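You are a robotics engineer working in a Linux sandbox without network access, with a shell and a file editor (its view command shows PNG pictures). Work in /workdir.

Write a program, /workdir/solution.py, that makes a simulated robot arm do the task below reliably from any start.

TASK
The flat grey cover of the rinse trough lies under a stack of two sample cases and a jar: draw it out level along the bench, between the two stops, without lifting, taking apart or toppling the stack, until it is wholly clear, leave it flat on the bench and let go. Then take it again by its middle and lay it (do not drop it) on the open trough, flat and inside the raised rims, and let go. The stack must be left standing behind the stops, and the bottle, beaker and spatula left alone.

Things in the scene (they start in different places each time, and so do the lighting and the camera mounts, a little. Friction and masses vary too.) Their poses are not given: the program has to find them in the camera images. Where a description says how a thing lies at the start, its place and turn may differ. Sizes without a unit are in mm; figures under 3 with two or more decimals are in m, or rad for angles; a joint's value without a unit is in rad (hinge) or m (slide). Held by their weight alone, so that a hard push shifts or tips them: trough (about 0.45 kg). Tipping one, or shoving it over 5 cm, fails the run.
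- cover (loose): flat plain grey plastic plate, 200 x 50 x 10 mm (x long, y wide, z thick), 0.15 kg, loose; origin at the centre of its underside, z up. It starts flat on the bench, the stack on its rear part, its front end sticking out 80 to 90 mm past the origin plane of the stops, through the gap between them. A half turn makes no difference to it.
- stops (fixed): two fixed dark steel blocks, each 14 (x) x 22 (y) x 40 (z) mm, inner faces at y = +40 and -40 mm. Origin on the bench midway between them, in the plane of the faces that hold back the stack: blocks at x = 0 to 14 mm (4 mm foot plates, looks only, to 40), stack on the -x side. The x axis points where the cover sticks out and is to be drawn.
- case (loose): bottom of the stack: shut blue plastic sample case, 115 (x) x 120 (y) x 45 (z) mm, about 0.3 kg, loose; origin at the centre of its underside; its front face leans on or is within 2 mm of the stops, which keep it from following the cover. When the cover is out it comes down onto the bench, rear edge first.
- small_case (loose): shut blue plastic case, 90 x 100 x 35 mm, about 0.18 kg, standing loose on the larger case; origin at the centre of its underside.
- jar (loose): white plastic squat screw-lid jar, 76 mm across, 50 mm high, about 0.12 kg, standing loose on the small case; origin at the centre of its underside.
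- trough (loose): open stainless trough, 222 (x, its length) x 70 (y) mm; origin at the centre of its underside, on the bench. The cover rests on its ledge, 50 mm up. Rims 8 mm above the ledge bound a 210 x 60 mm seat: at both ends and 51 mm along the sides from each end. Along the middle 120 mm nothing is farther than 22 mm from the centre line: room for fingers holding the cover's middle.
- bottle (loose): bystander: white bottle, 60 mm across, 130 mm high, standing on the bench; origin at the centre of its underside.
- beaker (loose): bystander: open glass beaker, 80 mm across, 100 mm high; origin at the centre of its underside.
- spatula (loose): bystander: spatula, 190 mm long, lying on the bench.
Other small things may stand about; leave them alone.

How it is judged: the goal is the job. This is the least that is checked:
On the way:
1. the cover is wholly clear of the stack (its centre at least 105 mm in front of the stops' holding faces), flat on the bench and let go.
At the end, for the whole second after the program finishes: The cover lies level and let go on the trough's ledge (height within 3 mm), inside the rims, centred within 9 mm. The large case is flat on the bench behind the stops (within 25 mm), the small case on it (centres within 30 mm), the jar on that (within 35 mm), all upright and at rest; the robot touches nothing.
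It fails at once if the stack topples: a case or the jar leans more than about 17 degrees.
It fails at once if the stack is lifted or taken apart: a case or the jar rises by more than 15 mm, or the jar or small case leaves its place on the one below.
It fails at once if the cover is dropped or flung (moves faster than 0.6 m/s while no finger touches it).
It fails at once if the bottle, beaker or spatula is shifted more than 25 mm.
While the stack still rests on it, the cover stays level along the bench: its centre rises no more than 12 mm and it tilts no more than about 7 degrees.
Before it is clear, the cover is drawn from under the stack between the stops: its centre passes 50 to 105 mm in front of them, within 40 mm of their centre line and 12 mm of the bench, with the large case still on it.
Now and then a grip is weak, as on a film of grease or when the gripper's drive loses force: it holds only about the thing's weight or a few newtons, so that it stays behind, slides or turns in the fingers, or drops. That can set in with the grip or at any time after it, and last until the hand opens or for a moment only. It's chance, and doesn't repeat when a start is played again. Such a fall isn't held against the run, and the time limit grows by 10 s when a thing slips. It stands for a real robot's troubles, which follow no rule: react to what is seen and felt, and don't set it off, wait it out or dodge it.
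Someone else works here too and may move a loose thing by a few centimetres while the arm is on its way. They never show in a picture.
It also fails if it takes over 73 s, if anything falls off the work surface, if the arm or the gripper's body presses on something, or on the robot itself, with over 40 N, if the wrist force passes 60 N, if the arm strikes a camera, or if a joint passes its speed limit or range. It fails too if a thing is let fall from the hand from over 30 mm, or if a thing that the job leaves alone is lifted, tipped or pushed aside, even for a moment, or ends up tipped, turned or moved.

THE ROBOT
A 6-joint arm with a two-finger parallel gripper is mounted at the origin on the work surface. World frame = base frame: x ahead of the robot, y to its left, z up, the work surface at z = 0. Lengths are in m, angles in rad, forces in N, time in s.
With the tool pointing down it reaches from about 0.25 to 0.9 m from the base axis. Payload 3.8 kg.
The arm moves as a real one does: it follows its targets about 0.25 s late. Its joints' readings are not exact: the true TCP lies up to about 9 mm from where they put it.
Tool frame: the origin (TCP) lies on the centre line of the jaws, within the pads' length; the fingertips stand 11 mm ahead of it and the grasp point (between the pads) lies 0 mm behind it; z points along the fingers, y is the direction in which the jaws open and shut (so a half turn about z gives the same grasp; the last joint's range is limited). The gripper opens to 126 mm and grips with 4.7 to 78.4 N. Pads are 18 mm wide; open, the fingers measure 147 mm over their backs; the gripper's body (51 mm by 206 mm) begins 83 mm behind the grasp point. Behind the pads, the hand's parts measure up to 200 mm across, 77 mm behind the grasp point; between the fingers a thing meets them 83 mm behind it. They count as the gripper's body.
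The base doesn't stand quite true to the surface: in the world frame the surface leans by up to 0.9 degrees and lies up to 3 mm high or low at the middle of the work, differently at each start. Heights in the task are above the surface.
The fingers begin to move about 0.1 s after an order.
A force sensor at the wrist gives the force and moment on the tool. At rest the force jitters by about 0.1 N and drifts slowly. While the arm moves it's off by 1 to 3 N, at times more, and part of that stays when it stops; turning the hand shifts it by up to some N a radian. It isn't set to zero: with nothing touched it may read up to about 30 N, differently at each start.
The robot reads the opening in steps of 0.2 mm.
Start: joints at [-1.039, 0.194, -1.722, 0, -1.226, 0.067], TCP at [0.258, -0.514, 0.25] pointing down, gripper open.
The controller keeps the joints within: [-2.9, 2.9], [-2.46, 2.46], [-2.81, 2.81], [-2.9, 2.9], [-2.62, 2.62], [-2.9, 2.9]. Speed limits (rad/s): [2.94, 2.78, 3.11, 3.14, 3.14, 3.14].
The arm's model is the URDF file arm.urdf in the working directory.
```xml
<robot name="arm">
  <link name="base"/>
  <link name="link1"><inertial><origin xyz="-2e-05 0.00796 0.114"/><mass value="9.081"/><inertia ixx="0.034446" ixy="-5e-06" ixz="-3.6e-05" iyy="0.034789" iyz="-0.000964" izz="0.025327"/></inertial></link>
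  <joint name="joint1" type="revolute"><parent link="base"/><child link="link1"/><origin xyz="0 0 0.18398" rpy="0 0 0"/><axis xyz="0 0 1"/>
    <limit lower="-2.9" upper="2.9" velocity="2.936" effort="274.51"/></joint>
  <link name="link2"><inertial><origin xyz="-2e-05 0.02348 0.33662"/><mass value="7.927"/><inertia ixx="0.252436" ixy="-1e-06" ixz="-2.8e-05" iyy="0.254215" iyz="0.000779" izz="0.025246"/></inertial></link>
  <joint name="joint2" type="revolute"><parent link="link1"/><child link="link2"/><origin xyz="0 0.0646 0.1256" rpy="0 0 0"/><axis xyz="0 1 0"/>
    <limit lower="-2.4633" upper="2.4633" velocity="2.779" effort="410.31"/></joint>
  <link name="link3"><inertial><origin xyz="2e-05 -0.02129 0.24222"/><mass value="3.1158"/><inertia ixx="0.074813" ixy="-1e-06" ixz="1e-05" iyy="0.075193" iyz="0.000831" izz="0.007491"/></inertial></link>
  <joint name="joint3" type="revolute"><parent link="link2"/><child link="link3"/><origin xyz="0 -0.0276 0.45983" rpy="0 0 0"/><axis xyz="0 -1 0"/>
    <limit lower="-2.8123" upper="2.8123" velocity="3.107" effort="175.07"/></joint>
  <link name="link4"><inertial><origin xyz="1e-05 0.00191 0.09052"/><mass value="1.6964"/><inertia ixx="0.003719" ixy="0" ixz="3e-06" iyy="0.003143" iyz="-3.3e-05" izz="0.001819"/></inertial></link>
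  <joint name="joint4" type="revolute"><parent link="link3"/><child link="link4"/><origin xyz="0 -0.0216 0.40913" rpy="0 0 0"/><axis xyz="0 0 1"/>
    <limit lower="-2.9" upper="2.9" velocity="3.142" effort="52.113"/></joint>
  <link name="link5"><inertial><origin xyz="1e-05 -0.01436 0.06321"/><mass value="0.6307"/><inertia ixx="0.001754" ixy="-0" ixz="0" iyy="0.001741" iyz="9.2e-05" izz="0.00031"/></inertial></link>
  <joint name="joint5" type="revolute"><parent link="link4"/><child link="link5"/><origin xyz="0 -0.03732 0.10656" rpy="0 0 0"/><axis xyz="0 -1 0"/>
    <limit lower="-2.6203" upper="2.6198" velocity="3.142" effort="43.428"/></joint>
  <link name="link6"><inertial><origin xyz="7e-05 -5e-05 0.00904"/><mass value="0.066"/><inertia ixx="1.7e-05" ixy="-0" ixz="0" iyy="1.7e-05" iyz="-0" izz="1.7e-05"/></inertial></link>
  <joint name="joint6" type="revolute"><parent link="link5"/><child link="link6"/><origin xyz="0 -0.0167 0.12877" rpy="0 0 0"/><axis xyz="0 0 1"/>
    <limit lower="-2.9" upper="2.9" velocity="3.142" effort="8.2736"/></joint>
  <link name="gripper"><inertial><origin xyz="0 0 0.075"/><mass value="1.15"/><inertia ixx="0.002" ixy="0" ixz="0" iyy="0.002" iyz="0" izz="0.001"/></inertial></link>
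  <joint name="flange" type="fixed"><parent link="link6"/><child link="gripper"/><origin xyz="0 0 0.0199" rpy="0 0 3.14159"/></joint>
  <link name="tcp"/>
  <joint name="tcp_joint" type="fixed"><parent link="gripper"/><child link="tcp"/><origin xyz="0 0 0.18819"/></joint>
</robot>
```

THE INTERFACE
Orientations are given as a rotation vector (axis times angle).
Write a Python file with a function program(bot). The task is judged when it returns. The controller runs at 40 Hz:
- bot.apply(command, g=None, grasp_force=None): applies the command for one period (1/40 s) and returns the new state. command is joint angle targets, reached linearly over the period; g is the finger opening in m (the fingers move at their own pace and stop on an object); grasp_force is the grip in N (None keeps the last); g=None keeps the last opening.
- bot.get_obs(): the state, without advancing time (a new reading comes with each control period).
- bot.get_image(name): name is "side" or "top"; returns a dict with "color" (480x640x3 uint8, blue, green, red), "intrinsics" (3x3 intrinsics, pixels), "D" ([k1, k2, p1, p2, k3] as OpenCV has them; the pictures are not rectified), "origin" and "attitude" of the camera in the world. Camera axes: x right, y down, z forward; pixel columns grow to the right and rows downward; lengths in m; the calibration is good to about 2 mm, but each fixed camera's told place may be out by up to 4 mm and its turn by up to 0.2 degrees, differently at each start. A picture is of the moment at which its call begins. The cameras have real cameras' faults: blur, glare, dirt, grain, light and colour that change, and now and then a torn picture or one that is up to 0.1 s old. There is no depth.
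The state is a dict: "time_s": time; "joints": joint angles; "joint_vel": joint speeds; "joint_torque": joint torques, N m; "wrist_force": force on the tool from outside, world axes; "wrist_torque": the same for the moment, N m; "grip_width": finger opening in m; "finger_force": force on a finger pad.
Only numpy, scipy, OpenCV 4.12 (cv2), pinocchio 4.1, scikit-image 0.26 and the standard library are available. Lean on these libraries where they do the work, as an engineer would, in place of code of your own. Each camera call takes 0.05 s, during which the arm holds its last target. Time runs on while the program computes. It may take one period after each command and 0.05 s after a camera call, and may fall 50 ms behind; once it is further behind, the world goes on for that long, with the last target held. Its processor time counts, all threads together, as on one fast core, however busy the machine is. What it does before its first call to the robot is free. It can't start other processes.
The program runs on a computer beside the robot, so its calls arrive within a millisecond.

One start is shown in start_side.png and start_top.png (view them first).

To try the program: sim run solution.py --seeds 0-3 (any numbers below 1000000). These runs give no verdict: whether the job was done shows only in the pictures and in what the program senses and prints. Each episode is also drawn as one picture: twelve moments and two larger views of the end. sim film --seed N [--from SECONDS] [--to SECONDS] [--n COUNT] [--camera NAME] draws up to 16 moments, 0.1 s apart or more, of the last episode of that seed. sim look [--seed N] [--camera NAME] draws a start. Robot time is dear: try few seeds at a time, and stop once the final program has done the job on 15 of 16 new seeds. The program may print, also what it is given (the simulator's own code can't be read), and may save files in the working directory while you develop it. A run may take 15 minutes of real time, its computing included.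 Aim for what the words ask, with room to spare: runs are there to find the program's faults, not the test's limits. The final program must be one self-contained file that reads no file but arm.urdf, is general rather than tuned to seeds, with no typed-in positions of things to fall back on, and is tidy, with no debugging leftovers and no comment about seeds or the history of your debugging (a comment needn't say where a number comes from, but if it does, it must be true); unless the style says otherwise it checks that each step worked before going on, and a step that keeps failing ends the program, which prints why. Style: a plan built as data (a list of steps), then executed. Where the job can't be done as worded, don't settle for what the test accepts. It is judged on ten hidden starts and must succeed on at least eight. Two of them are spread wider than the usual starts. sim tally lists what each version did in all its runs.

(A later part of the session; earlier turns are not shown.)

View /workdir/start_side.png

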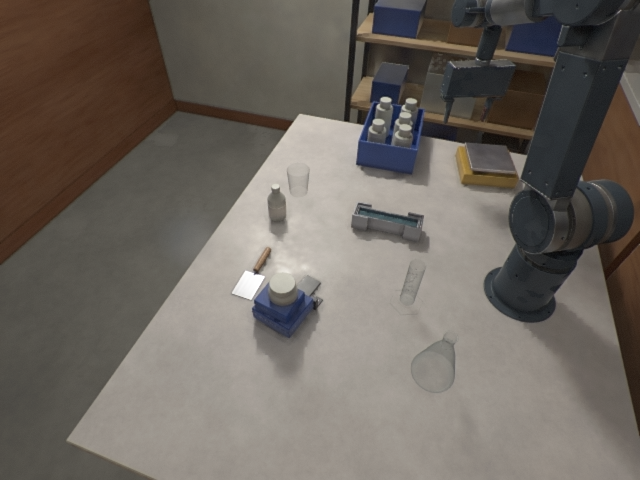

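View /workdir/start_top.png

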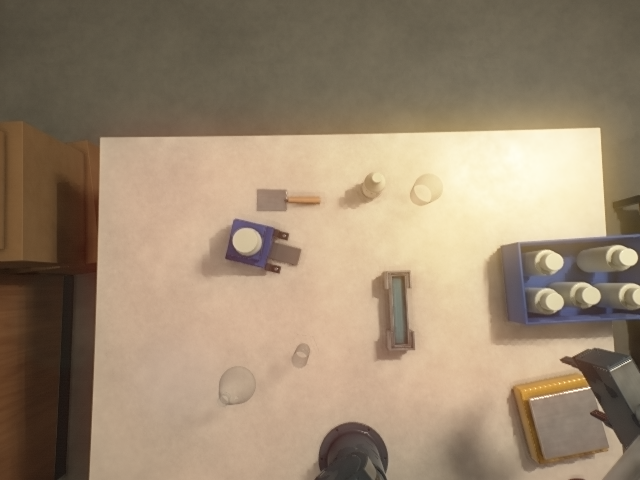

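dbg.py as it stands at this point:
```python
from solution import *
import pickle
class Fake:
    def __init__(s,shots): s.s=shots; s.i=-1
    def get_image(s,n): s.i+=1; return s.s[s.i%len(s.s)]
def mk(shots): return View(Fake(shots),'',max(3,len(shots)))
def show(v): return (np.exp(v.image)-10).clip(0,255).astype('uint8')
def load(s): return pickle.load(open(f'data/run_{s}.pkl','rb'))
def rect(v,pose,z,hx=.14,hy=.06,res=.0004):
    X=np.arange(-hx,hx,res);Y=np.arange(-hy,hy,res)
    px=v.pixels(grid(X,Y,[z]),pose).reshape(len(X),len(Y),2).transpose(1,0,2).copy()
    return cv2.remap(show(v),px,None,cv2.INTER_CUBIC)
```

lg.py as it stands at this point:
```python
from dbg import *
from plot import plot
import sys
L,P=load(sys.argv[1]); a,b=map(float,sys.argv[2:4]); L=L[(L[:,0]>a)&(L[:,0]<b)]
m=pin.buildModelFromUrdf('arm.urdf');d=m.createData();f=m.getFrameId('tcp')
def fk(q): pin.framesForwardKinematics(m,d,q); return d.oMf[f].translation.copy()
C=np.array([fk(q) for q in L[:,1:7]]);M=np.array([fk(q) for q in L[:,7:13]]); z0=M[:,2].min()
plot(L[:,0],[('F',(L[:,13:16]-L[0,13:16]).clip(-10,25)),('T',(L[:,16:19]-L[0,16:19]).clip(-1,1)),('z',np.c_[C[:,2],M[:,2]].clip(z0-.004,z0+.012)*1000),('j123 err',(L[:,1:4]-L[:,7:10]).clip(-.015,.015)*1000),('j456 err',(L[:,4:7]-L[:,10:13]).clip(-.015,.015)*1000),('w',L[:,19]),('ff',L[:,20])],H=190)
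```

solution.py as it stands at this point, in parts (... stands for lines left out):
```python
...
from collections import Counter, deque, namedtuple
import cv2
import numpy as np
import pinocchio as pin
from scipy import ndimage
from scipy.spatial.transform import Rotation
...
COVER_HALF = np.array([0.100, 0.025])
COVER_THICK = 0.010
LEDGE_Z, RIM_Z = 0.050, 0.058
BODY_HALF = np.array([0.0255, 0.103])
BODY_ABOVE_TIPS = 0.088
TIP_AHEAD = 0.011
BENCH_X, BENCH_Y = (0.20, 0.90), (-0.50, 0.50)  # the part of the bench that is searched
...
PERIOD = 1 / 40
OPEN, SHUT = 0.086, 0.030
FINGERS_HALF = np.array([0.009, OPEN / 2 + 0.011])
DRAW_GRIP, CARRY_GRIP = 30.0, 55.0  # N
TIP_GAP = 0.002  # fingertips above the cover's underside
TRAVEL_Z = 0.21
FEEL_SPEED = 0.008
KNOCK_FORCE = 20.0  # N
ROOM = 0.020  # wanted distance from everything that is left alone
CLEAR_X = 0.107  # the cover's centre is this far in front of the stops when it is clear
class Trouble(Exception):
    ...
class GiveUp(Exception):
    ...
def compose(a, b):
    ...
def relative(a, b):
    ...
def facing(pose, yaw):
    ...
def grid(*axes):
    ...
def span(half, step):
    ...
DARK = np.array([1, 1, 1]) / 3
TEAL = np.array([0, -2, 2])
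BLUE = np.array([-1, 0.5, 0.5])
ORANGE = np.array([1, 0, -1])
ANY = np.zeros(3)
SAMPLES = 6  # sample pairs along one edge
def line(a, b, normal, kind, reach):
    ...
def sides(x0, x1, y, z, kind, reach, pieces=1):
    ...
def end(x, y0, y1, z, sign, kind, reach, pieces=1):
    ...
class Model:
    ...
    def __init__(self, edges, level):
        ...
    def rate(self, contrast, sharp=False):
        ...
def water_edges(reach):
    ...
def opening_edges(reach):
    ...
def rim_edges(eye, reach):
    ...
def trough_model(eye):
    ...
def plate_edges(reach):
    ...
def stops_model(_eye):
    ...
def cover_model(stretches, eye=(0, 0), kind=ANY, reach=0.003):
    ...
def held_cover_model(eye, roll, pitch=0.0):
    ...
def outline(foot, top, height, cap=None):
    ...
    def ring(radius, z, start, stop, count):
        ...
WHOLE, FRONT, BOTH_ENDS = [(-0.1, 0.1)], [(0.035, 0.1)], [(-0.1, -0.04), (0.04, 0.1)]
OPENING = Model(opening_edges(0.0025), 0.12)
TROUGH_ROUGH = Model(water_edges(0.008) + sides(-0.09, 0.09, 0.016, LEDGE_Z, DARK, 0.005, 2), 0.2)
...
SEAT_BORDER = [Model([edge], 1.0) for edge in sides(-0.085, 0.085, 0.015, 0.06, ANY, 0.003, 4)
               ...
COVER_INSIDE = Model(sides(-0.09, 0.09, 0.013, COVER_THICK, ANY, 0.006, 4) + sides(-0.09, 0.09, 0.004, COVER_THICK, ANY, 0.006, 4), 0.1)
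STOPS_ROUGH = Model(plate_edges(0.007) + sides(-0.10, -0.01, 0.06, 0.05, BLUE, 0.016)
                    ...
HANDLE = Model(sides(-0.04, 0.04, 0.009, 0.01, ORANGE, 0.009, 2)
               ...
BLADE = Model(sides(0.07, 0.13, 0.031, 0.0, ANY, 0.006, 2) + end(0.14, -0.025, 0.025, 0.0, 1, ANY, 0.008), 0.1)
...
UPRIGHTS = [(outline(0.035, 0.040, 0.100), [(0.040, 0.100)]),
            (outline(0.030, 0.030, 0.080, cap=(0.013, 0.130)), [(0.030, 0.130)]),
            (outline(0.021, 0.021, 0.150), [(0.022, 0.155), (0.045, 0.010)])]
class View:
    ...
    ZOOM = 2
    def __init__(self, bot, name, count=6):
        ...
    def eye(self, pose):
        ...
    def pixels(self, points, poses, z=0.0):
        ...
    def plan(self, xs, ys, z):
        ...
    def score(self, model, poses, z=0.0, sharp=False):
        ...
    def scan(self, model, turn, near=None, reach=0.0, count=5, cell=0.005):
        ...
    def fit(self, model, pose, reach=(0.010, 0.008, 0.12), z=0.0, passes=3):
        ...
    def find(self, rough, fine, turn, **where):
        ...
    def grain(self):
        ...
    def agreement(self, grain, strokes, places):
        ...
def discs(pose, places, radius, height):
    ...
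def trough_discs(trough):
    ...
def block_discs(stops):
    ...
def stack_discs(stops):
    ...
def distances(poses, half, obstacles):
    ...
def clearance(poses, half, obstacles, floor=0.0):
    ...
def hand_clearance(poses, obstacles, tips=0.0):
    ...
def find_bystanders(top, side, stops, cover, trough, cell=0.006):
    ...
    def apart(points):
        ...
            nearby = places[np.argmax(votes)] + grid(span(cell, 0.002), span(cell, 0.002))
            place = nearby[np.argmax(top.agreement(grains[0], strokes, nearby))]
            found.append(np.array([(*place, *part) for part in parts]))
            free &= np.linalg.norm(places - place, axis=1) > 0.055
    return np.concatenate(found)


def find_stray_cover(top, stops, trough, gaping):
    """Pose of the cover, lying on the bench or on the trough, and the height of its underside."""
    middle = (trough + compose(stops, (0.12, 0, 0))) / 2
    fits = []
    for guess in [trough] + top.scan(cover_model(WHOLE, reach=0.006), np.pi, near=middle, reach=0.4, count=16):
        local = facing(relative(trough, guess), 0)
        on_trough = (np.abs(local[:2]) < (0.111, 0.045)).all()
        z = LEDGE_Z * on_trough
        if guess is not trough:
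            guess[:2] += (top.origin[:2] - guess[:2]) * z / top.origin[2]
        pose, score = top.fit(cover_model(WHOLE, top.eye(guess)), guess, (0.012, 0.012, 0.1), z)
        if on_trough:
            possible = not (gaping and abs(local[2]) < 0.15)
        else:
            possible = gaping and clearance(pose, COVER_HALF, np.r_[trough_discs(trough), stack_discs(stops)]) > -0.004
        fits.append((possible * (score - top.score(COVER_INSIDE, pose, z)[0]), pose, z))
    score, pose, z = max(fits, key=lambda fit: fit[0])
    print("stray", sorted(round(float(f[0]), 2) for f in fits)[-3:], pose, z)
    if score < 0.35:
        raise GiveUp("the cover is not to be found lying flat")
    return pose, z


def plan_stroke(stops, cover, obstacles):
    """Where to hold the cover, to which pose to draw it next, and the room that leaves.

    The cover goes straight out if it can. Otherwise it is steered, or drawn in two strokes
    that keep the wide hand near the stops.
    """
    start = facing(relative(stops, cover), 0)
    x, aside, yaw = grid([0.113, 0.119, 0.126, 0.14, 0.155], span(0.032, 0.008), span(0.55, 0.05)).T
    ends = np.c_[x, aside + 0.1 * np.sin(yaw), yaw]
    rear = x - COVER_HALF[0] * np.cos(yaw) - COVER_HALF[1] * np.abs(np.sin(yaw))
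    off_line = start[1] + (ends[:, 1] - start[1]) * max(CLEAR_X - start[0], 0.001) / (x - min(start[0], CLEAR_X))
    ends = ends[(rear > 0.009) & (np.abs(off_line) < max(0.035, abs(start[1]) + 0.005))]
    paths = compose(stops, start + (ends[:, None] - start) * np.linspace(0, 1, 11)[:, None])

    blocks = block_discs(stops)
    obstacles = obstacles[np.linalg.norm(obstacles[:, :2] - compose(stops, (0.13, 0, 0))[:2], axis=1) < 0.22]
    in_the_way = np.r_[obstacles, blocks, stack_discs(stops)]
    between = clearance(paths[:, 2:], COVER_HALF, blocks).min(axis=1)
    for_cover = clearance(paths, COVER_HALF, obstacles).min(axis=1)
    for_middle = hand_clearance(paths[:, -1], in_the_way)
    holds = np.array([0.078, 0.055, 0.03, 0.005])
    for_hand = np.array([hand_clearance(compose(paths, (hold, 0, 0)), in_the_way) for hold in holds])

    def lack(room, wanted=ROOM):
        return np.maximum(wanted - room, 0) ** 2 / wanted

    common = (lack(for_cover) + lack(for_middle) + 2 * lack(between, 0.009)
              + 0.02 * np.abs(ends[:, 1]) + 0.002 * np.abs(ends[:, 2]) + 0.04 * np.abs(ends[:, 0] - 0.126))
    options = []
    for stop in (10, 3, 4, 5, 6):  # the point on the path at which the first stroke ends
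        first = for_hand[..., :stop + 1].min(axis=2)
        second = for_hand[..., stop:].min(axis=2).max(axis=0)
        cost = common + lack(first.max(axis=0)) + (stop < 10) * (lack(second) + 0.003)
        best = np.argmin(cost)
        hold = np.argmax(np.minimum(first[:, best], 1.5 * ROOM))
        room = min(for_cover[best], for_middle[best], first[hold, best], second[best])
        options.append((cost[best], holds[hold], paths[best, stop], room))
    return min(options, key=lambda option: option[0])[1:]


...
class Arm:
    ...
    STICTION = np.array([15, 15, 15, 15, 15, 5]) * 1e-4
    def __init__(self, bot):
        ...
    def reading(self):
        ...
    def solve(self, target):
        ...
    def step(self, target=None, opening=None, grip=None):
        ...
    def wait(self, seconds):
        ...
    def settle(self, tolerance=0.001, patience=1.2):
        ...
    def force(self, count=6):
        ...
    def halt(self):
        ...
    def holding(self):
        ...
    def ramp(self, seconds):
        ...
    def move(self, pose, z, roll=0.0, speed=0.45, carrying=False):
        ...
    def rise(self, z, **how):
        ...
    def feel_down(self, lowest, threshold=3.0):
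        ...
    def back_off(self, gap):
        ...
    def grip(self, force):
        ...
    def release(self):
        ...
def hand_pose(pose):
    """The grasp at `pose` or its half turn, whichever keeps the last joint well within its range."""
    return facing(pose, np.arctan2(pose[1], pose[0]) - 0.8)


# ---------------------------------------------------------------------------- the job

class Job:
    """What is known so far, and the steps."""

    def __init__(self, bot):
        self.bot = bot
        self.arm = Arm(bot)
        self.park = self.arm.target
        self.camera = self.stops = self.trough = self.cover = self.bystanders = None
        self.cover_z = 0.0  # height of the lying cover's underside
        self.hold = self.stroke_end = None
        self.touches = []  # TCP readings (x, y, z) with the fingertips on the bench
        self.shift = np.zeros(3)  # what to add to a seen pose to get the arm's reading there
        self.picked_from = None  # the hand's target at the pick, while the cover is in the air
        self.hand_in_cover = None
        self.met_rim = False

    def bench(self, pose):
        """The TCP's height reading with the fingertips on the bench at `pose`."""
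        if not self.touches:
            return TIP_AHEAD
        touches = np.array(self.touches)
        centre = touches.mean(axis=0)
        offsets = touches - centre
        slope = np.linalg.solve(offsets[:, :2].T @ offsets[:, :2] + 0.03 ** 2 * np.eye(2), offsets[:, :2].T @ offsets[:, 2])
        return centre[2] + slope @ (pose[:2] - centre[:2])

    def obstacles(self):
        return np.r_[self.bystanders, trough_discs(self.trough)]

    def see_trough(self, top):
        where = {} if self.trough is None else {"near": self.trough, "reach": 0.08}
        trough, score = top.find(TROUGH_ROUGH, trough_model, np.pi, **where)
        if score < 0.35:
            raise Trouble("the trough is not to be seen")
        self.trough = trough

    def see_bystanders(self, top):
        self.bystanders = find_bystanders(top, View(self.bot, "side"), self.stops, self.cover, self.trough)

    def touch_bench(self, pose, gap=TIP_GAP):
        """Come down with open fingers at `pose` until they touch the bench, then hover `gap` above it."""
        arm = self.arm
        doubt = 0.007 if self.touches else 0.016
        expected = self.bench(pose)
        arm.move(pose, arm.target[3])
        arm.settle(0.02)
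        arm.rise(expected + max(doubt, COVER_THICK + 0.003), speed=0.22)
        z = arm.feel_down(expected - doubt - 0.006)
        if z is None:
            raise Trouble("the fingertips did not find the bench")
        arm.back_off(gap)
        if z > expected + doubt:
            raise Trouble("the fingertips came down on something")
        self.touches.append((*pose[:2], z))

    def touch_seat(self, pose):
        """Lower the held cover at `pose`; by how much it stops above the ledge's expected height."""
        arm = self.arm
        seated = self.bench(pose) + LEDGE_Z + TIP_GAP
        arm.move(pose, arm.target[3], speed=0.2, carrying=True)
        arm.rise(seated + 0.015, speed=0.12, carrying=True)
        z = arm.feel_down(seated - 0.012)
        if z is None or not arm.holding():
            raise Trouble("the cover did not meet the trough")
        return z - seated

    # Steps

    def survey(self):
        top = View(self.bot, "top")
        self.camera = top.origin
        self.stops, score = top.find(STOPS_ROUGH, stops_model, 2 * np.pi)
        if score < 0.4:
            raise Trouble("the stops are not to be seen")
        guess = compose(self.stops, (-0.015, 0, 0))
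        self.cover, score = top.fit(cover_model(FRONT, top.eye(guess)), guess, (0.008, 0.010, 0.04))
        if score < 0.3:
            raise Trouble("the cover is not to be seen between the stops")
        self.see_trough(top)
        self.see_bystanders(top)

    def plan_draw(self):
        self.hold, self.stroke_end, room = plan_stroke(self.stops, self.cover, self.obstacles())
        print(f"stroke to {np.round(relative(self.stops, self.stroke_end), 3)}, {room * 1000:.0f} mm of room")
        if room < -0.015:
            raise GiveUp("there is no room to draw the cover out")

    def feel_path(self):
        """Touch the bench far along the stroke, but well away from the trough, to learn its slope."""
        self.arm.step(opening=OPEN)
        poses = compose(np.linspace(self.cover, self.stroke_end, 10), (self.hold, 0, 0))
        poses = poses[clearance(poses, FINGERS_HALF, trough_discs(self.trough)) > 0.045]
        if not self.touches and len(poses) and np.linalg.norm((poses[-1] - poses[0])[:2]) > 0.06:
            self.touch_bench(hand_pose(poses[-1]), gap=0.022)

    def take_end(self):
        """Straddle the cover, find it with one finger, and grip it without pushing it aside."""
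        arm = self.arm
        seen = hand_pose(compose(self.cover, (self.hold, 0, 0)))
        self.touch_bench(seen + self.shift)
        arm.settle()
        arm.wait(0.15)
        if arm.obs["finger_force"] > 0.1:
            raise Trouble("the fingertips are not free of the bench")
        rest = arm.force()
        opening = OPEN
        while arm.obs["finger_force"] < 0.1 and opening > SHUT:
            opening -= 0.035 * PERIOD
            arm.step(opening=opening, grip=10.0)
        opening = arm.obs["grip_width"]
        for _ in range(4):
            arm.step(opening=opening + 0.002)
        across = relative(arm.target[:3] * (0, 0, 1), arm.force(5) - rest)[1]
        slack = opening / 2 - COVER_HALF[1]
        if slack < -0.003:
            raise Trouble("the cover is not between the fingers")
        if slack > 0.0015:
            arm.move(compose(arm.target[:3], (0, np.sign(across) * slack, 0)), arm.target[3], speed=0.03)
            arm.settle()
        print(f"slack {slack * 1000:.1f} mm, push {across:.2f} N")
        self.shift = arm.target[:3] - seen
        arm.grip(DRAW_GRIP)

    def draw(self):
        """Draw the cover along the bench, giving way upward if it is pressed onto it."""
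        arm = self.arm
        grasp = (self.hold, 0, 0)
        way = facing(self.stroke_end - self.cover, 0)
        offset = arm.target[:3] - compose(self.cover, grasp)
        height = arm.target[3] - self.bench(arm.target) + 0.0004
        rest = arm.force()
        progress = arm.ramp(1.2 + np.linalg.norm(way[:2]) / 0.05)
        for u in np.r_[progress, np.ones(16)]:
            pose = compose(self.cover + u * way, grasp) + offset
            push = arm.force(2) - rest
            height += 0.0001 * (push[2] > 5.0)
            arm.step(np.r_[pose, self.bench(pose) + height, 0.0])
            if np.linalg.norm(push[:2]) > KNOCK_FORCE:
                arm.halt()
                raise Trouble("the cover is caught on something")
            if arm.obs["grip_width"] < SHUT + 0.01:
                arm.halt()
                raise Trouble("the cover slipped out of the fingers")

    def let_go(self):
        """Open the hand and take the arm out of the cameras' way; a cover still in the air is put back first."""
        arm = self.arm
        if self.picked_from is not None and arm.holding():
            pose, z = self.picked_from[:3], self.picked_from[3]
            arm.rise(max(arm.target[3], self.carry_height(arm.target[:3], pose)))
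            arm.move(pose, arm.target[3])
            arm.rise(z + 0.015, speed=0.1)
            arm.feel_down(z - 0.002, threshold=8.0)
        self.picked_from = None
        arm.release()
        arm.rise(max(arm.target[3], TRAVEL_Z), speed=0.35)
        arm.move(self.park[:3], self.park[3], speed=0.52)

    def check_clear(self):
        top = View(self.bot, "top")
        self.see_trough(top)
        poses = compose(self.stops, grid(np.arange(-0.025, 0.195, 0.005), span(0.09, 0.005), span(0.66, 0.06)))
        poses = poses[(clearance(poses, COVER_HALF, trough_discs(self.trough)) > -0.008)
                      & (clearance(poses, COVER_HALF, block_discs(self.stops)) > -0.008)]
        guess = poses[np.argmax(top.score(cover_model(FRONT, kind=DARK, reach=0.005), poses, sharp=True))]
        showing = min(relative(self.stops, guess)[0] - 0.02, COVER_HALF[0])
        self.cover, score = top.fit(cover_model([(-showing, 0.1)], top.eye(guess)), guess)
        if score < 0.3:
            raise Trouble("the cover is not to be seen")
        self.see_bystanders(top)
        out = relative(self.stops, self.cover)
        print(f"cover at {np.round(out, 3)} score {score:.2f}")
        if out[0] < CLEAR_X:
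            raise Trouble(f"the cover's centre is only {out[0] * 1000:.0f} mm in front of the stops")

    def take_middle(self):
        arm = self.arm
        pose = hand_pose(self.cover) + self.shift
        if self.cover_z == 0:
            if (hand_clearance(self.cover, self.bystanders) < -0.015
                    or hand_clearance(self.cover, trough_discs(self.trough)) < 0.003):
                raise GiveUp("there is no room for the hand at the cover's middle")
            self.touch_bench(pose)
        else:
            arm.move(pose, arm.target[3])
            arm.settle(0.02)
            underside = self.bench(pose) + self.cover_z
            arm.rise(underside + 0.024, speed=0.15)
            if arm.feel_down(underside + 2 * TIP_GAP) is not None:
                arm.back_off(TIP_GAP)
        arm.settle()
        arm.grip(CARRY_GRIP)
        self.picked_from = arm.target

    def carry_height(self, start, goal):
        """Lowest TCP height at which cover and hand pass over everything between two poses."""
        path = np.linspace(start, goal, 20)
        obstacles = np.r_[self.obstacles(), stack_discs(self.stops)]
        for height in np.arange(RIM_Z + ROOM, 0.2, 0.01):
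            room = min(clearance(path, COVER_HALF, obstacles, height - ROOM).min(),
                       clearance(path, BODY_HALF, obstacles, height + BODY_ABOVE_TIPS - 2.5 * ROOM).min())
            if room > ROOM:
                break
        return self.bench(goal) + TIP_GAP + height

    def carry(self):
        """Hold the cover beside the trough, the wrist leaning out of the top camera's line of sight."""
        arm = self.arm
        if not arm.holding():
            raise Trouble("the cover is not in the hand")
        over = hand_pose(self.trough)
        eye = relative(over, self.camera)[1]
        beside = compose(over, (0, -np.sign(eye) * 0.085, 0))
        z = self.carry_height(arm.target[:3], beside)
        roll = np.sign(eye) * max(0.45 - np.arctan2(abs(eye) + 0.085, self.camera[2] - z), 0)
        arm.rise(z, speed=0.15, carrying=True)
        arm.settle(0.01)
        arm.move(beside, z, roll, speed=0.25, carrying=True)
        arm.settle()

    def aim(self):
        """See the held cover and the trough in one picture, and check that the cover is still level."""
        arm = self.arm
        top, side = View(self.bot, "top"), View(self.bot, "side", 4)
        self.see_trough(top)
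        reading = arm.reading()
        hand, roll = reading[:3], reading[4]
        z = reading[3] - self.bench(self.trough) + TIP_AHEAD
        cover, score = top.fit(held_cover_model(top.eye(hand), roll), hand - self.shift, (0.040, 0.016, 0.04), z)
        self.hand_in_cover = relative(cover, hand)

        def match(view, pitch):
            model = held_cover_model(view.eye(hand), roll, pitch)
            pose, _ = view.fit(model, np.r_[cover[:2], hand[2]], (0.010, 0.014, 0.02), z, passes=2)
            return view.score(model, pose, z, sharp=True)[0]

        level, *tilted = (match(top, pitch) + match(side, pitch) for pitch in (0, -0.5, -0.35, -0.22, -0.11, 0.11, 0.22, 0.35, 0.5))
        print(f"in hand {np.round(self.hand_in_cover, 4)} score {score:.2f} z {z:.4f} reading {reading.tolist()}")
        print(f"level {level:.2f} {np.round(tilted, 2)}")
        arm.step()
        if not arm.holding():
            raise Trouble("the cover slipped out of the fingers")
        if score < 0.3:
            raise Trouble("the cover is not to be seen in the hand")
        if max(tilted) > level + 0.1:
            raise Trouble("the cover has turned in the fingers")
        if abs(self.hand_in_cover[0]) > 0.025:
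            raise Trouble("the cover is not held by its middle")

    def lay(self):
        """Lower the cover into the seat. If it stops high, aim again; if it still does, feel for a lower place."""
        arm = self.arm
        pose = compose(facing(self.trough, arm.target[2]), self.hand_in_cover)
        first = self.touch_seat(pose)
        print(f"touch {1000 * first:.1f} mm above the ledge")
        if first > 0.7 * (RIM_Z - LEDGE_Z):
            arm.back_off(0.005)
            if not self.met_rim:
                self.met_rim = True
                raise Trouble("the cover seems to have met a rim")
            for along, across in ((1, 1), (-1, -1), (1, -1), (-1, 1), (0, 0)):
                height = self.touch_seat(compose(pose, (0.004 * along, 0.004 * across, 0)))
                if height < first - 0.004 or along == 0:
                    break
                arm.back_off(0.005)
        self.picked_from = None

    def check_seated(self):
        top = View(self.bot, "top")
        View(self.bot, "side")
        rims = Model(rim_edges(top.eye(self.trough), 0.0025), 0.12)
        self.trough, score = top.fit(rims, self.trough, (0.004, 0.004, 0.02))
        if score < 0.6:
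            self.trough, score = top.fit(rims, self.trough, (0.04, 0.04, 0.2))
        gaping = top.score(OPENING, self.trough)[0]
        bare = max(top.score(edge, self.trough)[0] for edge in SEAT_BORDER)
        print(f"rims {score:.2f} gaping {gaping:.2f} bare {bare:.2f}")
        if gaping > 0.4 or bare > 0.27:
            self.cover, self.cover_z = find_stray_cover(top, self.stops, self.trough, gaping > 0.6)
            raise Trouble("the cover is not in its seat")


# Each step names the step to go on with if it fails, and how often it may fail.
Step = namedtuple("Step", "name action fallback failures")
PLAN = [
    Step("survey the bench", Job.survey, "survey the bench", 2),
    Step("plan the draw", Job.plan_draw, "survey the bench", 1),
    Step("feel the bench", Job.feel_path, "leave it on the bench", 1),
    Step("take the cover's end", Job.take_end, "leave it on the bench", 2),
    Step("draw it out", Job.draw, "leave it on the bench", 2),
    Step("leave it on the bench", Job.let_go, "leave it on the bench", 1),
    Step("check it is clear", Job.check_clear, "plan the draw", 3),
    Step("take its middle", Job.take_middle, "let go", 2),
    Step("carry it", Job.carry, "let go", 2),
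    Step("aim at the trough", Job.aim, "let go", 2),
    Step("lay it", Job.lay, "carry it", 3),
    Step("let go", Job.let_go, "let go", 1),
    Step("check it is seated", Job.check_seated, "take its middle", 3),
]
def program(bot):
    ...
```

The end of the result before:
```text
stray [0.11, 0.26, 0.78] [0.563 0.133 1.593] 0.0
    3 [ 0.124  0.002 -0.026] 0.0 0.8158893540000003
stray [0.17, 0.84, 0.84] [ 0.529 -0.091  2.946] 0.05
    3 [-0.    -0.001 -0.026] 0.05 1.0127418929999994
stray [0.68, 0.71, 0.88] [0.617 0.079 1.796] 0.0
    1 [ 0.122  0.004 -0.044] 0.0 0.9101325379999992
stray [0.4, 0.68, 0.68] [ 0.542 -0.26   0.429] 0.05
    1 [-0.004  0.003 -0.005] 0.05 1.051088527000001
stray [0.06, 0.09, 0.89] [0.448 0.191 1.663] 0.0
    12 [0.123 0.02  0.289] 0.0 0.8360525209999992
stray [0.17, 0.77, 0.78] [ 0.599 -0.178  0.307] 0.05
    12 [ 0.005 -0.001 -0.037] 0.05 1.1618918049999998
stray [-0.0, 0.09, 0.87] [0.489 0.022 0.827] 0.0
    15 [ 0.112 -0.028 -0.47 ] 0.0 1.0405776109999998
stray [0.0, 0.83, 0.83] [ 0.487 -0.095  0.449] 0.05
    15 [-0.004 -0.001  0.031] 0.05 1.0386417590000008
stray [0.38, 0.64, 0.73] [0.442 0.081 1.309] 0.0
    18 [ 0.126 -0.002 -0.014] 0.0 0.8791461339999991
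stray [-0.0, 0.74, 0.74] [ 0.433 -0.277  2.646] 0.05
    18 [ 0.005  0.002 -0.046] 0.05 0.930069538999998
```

```bash
cd /workdir; python3 - <<'E'
s=open('solution.py').read()
def rep(a,b):
    global s
    assert a in s,a
    s=s.replace(a,b)
rep("    def check_clear(self):\n",'    def see_drawn_cover(self):\n')
rep('''        out = relative(self.stops, self.cover)
        print(f"cover at {np.round(out, 3)} score {score:.2f}")
''','''        print(f"cover at {np.round(relative(self.stops, self.cover), 3)} score {score:.2f}")

    def check_clear(self):
        out = relative(self.stops, self.cover)
''')
rep('''    Step("check it is clear"''','''    Step("look at it", Job.see_drawn_cover, "look at it", 2),
    Step("check it is clear"''')
open('solution.py','w').write(s)
E
cat > go.sh <<'E'
#!/bin/bash
one(){ s=$1; (cat solution.py; echo "SEED=$s"; cat spy.py) > dev_$s.py; sim run dev_$s.py --seeds $s > data/out_$s.txt 2>&1; rm dev_$s.py; }
export -f one
echo "$@" | xargs -n1 -P3 bash -c 'one $0'
for s in "$@"; do grep -v -e ': done' -e printed -e '^1 run' data/out_$s.txt | sed 's/ reading.*//; s/(forces smoothed.*limit)//'; done
E
./go.sh 82 42 74 29 8 0
```

```text
seed 82: ran (57.4 s, 3.77 s of it while the program computed)
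  peaks : {'wrist_N': 13.78, 'joint_speed': 0.48}; upsets: ['trough was moved 34 mm at 3.0 s']
    stroke to [0.049 0.017 0.199], 16 mm of room
    slack 9.4 mm, push 0.93 N
    cover at [0.048 0.017 0.19 ] score 0.98
     21.2 s  check it is clear: the cover's centre is only 48 mm in front of the stops
    stroke to [0.113 0.031 0.4  ], 16 mm of room
    slack 0.3 mm, push -0.11 N
    cover at [0.113 0.031 0.398] score 0.97
    in hand [ 0.0075 -0.0003 -0.003 ] score 1.00 z 0.1709
    level 3.28 [1.47 1.79 2.21 3.07 3.16 2.18 1.66 1.52]
    touch -1.0 mm above the ledge
    rims 0.90 gaping -0.08 bare 0.02
    The cover is on the trough.
seed 82 drawn, picture: /workdir/pics/film_28_82.png
seed 42: ran (57.44 s, 3.47 s of it while the program computed)
  peaks : {'wrist_N': 16.07, 'joint_speed': 0.63}
    stroke to [ 0.047 -0.007 -0.1  ], 12 mm of room
    slack -0.0 mm, push -0.24 N
    cover at [ 0.047 -0.011 -0.094] score 0.96
     19.8 s  check it is clear: the cover's centre is only 47 mm in front of the stops
    stroke to [ 0.119 -0.015 -0.15 ], 20 mm of room
    slack 4.2 mm, push 0.34 N
    cover at [ 0.119 -0.011 -0.125] score 0.92
    in hand [-0.0007 -0.0009  0.007 ] score 0.73 z 0.1707
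    level 3.22 [1.56 1.88 2.34 2.64 2.95 1.97 1.59 1.32]
    touch 0.4 mm above the ledge
    rims 0.90 gaping -0.09 bare 0.02
    The cover is on the trough.
seed 42 drawn, picture: /workdir/pics/film_27_42.png
seed 74: ran (42.12 s, 2.39 s of it while the program computed)
  peaks : {'wrist_N': 19.37, 'joint_speed': 0.56}
    stroke to [0.126 0.    0.   ], 38 mm of room
    slack 10.7 mm, push 0.61 N
    cover at [ 0.124 -0.004  0.085] score 0.82
    in hand [ 0.0128  0.0081 -0.008 ] score 0.90 z 0.2023
    level 2.80 [1.57 1.64 1.63 2.37 2.45 2.03 1.95 1.77]
    touch 1.4 mm above the ledge
    rims 0.90 gaping 0.05 bare 0.02
    The cover is on the trough.
seed 74 drawn, picture: /workdir/pics/film_29_74.png
seed 29: ran (43.11 s, 2.96 s of it while the program computed)
  peaks : {'wrist_N': 23.88, 'joint_speed': 0.62}
    stroke to [0.126 0.026 0.35 ], 20 mm of room
    slack 4.2 mm, push 0.57 N
    cover at [0.124 0.023 0.344] score 0.90
    in hand [ 0.008  -0.0008  0.009 ] score 0.86 z 0.1021
    level 2.80 [1.37 1.49 1.86 2.38 2.38 1.69 1.32 1.36]
    touch 3.2 mm above the ledge
    rims 0.89 gaping 0.14 bare 0.01
    The cover is on the trough.
seed 29 drawn, picture: /workdir/pics/film_30_29.png
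seed 8: ran (42.87 s, 2.64 s of it while the program computed)
  peaks : {'wrist_N': 15.45, 'joint_speed': 0.65}; upsets: ['trough was moved 16 mm at 31.8 s']
    stroke to [ 0.113 -0.02  -0.2  ], 19 mm of room
    slack 3.8 mm, push 0.53 N
    cover at [ 0.112 -0.021 -0.187] score 0.97
    in hand [ 0.006   0.0016 -0.005 ] score 0.97 z 0.1812
    level 3.47 [1.73 1.79 2.49 2.77 3.16 2.14 1.75 1.59]
    touch 0.3 mm above the ledge
    rims 0.89 gaping -0.11 bare 0.02
    The cover is on the trough.
seed 8 drawn, picture: /workdir/pics/film_31_8.png
seed 0: ran (57.36 s, 3.38 s of it while the program computed)
  peaks : {'wrist_N': 24.33, 'joint_speed': 0.76}
    stroke to [ 0.126 -0.023 -0.15 ], 45 mm of room
    slack 1.1 mm, push -0.94 N
     14.2 s  draw it out: the cover slipped out of the fingers
    cover at [ 0.001  0.011 -0.209] score 0.64
     18.9 s  check it is clear: the cover's centre is only 1 mm in front of the stops
    stroke to [ 0.126 -0.042 -0.35 ], 44 mm of room
    slack 1.6 mm, push -0.91 N
    cover at [ 0.123 -0.046 -0.296] score 0.79
    in hand [ 0.0038 -0.004  -0.009 ] score 0.87 z 0.1006
    level 2.78 [1.58 1.79 1.64 2.66 2.45 1.94 1.37 1.32]
    touch 0.3 mm above the ledge
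    rims 0.96 gaping -0.04 bare 0.01
    The cover is on the trough.
seed 0 drawn, picture: /workdir/pics/film_32_0.png
```

```bash
cd /workdir; cat > t11.py <<'E'
from dbg import *
L,P=load(0); T=[p for p in P if p[0]=='top']; out=[]
v=mk(T[0][3]); st,sc=v.find(STOPS_ROUGH,stops_model,2*np.pi); print(st,sc,v.scan(STOPS_ROUGH,2*np.pi))
for t in T[:3]:
    im=rect(mk(t[3]),st,.004,.14,.1,.0005)
    for p in stops_model(0).points.mean(1).reshape(-1,3): cv2.circle(im,(int((p[0]+.14)/.0005),int((p[1]+.1)/.0005)),1,(0,0,255))
    out.append(im)
cv2.imwrite('z2.png',np.hstack(out))
E
python3 t11.py; python3 lg.py 0 9 16; cat data/out_0.txt | head -12
```

View /workdir/z2.png

View /workdir/z.png

View /workdir/pics/film_28_82.png

```text
[0.60260854 0.14637243 4.42132313] 0.58903325 [array([ 0.445     , -0.5       ,  4.79965544]), array([ 0.555     , -0.5       ,  4.36332313]), array([0.605     , 0.145     , 4.36332313]), array([0.59      , 0.215     , 5.84685299]), array([ 0.38      , -0.48      ,  3.83972435])]
seed 0: ran (57.36 s, 3.38 s of it while the program computed)
  peaks (forces smoothed over 0.04 s; joint_speed as a share of its limit): {'wrist_N': 24.33, 'joint_speed': 0.76}
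  printed:
      1.5 s  survey the bench: done
    stroke to [ 0.126 -0.023 -0.15 ], 45 mm of room
      1.5 s  plan the draw: done
      7.0 s  feel the bench: done
    slack 1.1 mm, push -0.94 N
     12.5 s  take the cover's end: done
     14.2 s  draw it out: the cover slipped out of the fingers
     17.4 s  leave it on the bench: done
    cover at [ 0.001  0.011 -0.209] score 0.64
```

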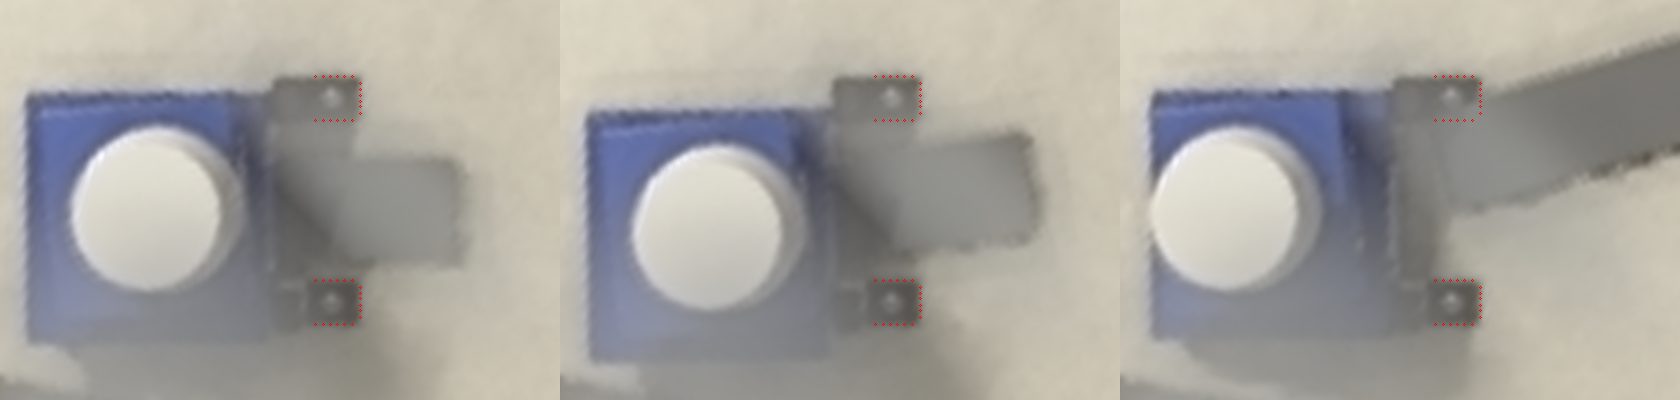

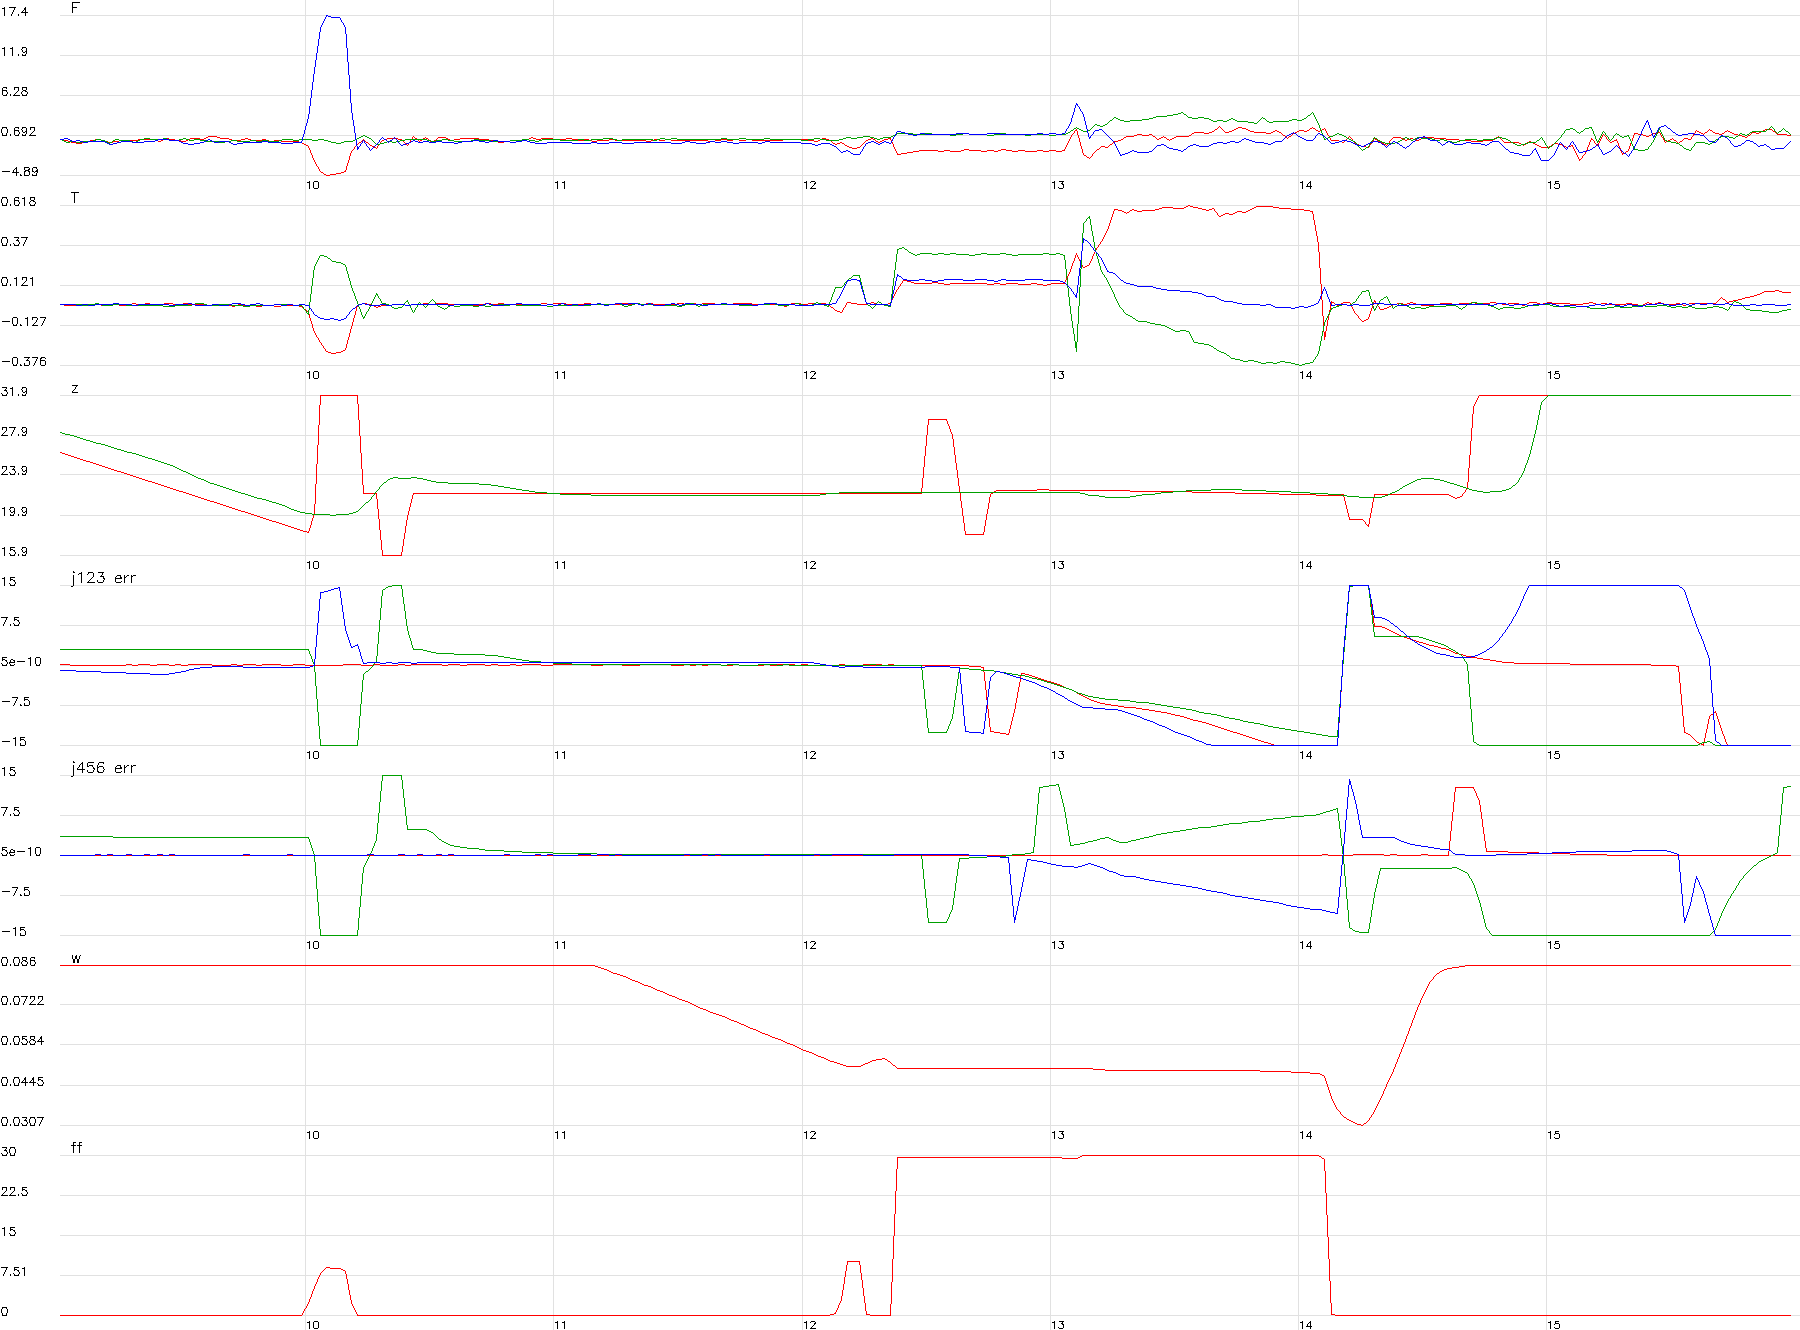

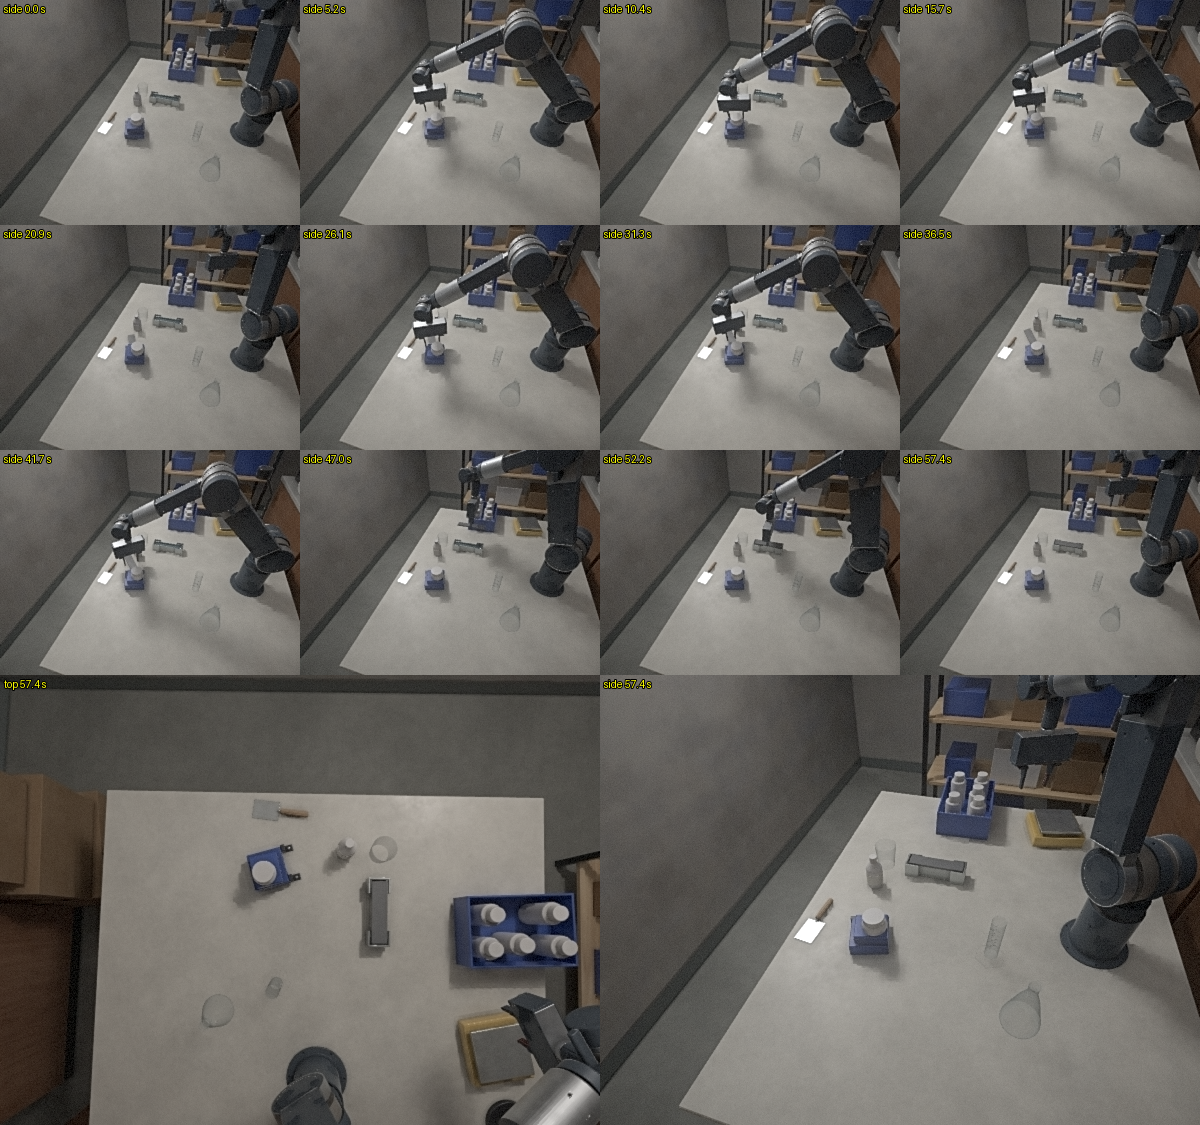

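```bash
cd /workdir; python3 - <<'E'
s=open('solution.py').read()
def rep(a,b):
    global s
    assert a in s,a
    s=s.replace(a,b)
rep('''def find_stray_cover(''','''def fit_drawn_cover(top, stops, guess, likely_yaw):
    """Fit what shows of the cover in front of the stops. The less shows, the more `likely_yaw` counts."""
    out = relative(stops, guess)[0]
    model = cover_model([(max(0.025 - out, -0.1), 0.1)], top.eye(guess))
    pose, score = top.fit(model, guess, (0.008, 0.010, 0.06))
    if out > 0.06:
        return pose, score
    yaw = likely_yaw + np.clip(pose[2] - likely_yaw, -0.06, 0.06) * (out + 0.1) / 0.2
    tip = compose(pose, (0.085, 0, 0))
    return top.fit(model, compose((*tip[:2], yaw), (-0.085, 0, 0)), (0.002, 0.002, 0.0))


def find_stray_cover(''')
rep("top.fit(cover_model(FRONT, top.eye(guess)), guess, (0.008, 0.010, 0.04))","fit_drawn_cover(top, self.stops, guess, self.stops[2])")
rep('''        showing = min(relative(self.stops, guess)[0] - 0.02, COVER_HALF[0])
        self.cover, score = top.fit(cover_model([(-showing, 0.1)], top.eye(guess)), guess)
        if score < 0.3:
            raise Trouble("the cover is not to be seen")
''','''        cover, score = fit_drawn_cover(top, self.stops, guess, self.cover[2])
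        if score < 0.3:
            raise Trouble("the cover is not to be seen")
        self.cover = cover
''')
rep('''        grasp = (self.hold, 0, 0)
        way = facing(self.stroke_end - self.cover, 0)
        offset = arm.target[:3] - compose(self.cover, grasp)
''','''        start, grasp = self.cover, (self.hold, 0, 0)
        way = self.stroke_end - start
        offset = arm.target[:3] - compose(start, grasp)
''')
rep('''            pose = compose(self.cover + u * way, grasp) + offset
''','''            self.cover = start + u * way
            pose = compose(self.cover, grasp) + offset
''')
rep("start = facing(relative(stops, cover), 0)","start = relative(stops, cover)")
rep("top.find(STOPS_ROUGH, stops_model, 2 * np.pi)","top.find(STOPS_ROUGH, stops_model, 2 * np.pi, count=10)")
open('solution.py','w').write(s)
E
cat > inject.py <<'E'
def _patch(name,fn):
    for i,st in enumerate(PLAN):
        if st.name==name: PLAN[i]=st._replace(action=fn)
_n=Counter()
if SEED==101:   # persistent 7 mm sideways aiming error
    def f(j): Job.aim(j); j.hand_in_cover=j.hand_in_cover+(0,.007,0)
    _patch('aim at the trough',f)
if SEED==4:     # cover left behind at the lift, then a false alarm at the end
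    def f(j):
        _n['a']+=1
        if _n['a']==1: j.arm.step(opening=.07); j.arm.wait(.3); j.arm.rise(.05); j.arm.grip(10) 
        Job.carry(j)
    _patch('carry it',f)
if SEED==6:
    def f(j):
        _n['a']+=1
        if _n['a']==1:
            j.cover,j.cover_z=find_stray_cover(View(j.bot,'top'),j.stops,j.trough,False); raise Trouble('injected')
        Job.check_seated(j)
    _patch('check it is seated',f)
if SEED==13:
    def f(j):
        _n['a']+=1; Job.aim(j)
        if _n['a']==1: raise Trouble('injected tilt')
    _patch('aim at the trough',f)
E
sed 's/cat spy.py/cat inject.py spy.py/' go.sh > goi.sh; chmod +x goi.sh; ./goi.sh 101 4 6 13
```

```text
seed 101: ran (71.78 s, 4.25 s of it while the program computed)
  peaks : {'wrist_N': 20.44, 'joint_speed': 0.64}
    stroke to [ 0.126 -0.04  -0.5  ], 3 mm of room
    slack 3.8 mm, push 0.86 N
     16.1 s  draw it out: the cover slipped out of the fingers
    cover at [-0.019  0.003 -0.21 ] score 0.93
     20.3 s  check it is clear: the cover's centre is only -19 mm in front of the stops
    stroke to [ 0.14  -0.043 -0.45 ], 7 mm of room
    slack 1.6 mm, push 0.38 N
    cover at [ 0.135 -0.049 -0.355] score 0.97
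    in hand [ 0.0023 -0.0028  0.007 ] score 0.86 z 0.2009
    level 2.97 [1.72 1.73 2.21 2.77 2.61 1.96 1.34 1.4 ]
    touch 8.4 mm above the ledge
     54.7 s  lay it: the cover seems to have met a rim
    in hand [ 0.0023 -0.0032  0.016 ] score 0.80 z 0.2009
    level 2.87 [1.72 1.78 2.3  2.69 2.32 1.83 1.31 1.41]
    touch 8.2 mm above the ledge
    rims 0.89 gaping 0.13 bare 0.03
    The cover is on the trough.
seed 101 drawn, picture: /workdir/pics/film_34_101.png
seed 4: ran (69.46 s, 4.21 s of it while the program computed)
  peaks : {'wrist_N': 25.64, 'joint_speed': 0.69}
    stroke to [ 0.126 -0.     0.   ], 42 mm of room
    slack 5.5 mm, push 0.68 N
     15.0 s  draw it out: the cover slipped out of the fingers
    cover at [-0.012  0.001 -0.012] score 0.99
     19.6 s  check it is clear: the cover's centre is only -12 mm in front of the stops
    stroke to [ 0.126 -0.     0.   ], 43 mm of room
    slack 0.7 mm, push -0.80 N
    cover at [ 0.124 -0.002  0.009] score 0.99
     45.2 s  carry it: the fingers did not close on the cover
    rims 0.93 gaping 0.92 bare 0.48
    stray [0.57, 0.58, 0.87] [0.50319872 0.07757073 1.32699694] 0.0
     49.7 s  check it is seated: the cover is not in its seat
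    in hand [0.0108 0.0015 0.    ] score 0.99 z 0.1413
    level 3.35 [1.65 1.76 2.56 3.07 3.02 2.04 1.48 1.45]
    touch 1.3 mm above the ledge
    rims 0.96 gaping -0.11 bare 0.02
    The cover is on the trough.
seed 4 drawn, picture: /workdir/pics/film_33_4.png
seed 6: ran (59.33 s, 3.75 s of it while the program computed)
  peaks : {'wrist_N': 32.04, 'joint_speed': 0.68}
    stroke to [ 0.126 -0.     0.   ], 20 mm of room
    slack 2.4 mm, push 0.75 N
    cover at [ 0.124  0.    -0.015] score 0.98
    in hand [ 0.0086  0.0015 -0.009 ] score 0.92 z 0.1409
    level 3.22 [1.27 1.5  1.9  2.69 2.86 2.28 1.91 1.56]
    touch 1.1 mm above the ledge
    stray [0.47, 0.79, 0.8] [ 0.60198041 -0.30652179  0.044     ] 0.05
     42.1 s  check it is seated: injected
    in hand [0.0017 0.0012 0.038 ] score 0.97 z 0.1409
    level 3.29 [1.49 1.61 2.38 2.81 2.54 2.   1.83 1.55]
    touch 2.0 mm above the ledge
    rims 0.93 gaping -0.11 bare 0.02
    The cover is on the trough.
seed 6 drawn, picture: /workdir/pics/film_35_6.png
seed 13: stopped at 80.06 s: the program stopped with an error, or used up its computing time (80.06 s, 5.21 s of it while the program computed)
  peaks : {'wrist_N': 21.31, 'joint_speed': 0.7}; upsets: ['trough was moved 32 mm at 2.6 s']
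    Traceback (most recent call last):
      File "/workdir/dev_13.py", line 985, in program
        finally: pickle.dump((np.array(s.log),s.pics),open(f'data/run_{SEED}.pkl','wb'))
                 ~~~~~~~~~~~^^^^^^^^^^^^^^^^^^^^^^^^^^^^^^^^^^^^^^^^^^^^^^^^^^^^^^^^^^^^
    OSError: [Errno 27] File too large
    stroke to [ 0.126 -0.005 -0.05 ], 24 mm of room
    slack 0.3 mm, push -0.19 N
     14.4 s  draw it out: the cover slipped out of the fingers
    cover at [-0.016  0.003 -0.042] score 0.96
     19.3 s  check it is clear: the cover's centre is only -16 mm in front of the stops
    stroke to [ 0.126 -0.005 -0.05 ], 22 mm of room
    slack 0.7 mm, push 0.12 N
    cover at [ 0.12  -0.007 -0.049] score 0.99
    in hand [ 0.0056 -0.0022  0.    ] score 1.00 z 0.1407
    level 3.18 [1.93 2.03 2.19 2.8  2.95 2.28 1.81 2.05]
     49.2 s  aim at the trough: injected tilt
    rims 0.97 gaping 0.99 bare 0.70
    stray [0.02, 0.16, 0.87] [0.58890335 0.15930922 1.3762634 ] 0.0
     60.5 s  check it is seated: the cover is not in its seat
    in hand [ 0.0038 -0.0024 -0.002 ] score 1.00 z 0.1407
    level 3.21 [1.96 2.   2.21 2.82 2.95 2.29 1.79 2.03]
    touch 1.1 mm above the ledge
    rims 0.90 gaping -0.05 bare 0.01
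    The cover is on the trough.
seed 13 drawn, picture: /workdir/pics/film_36_13.png
```

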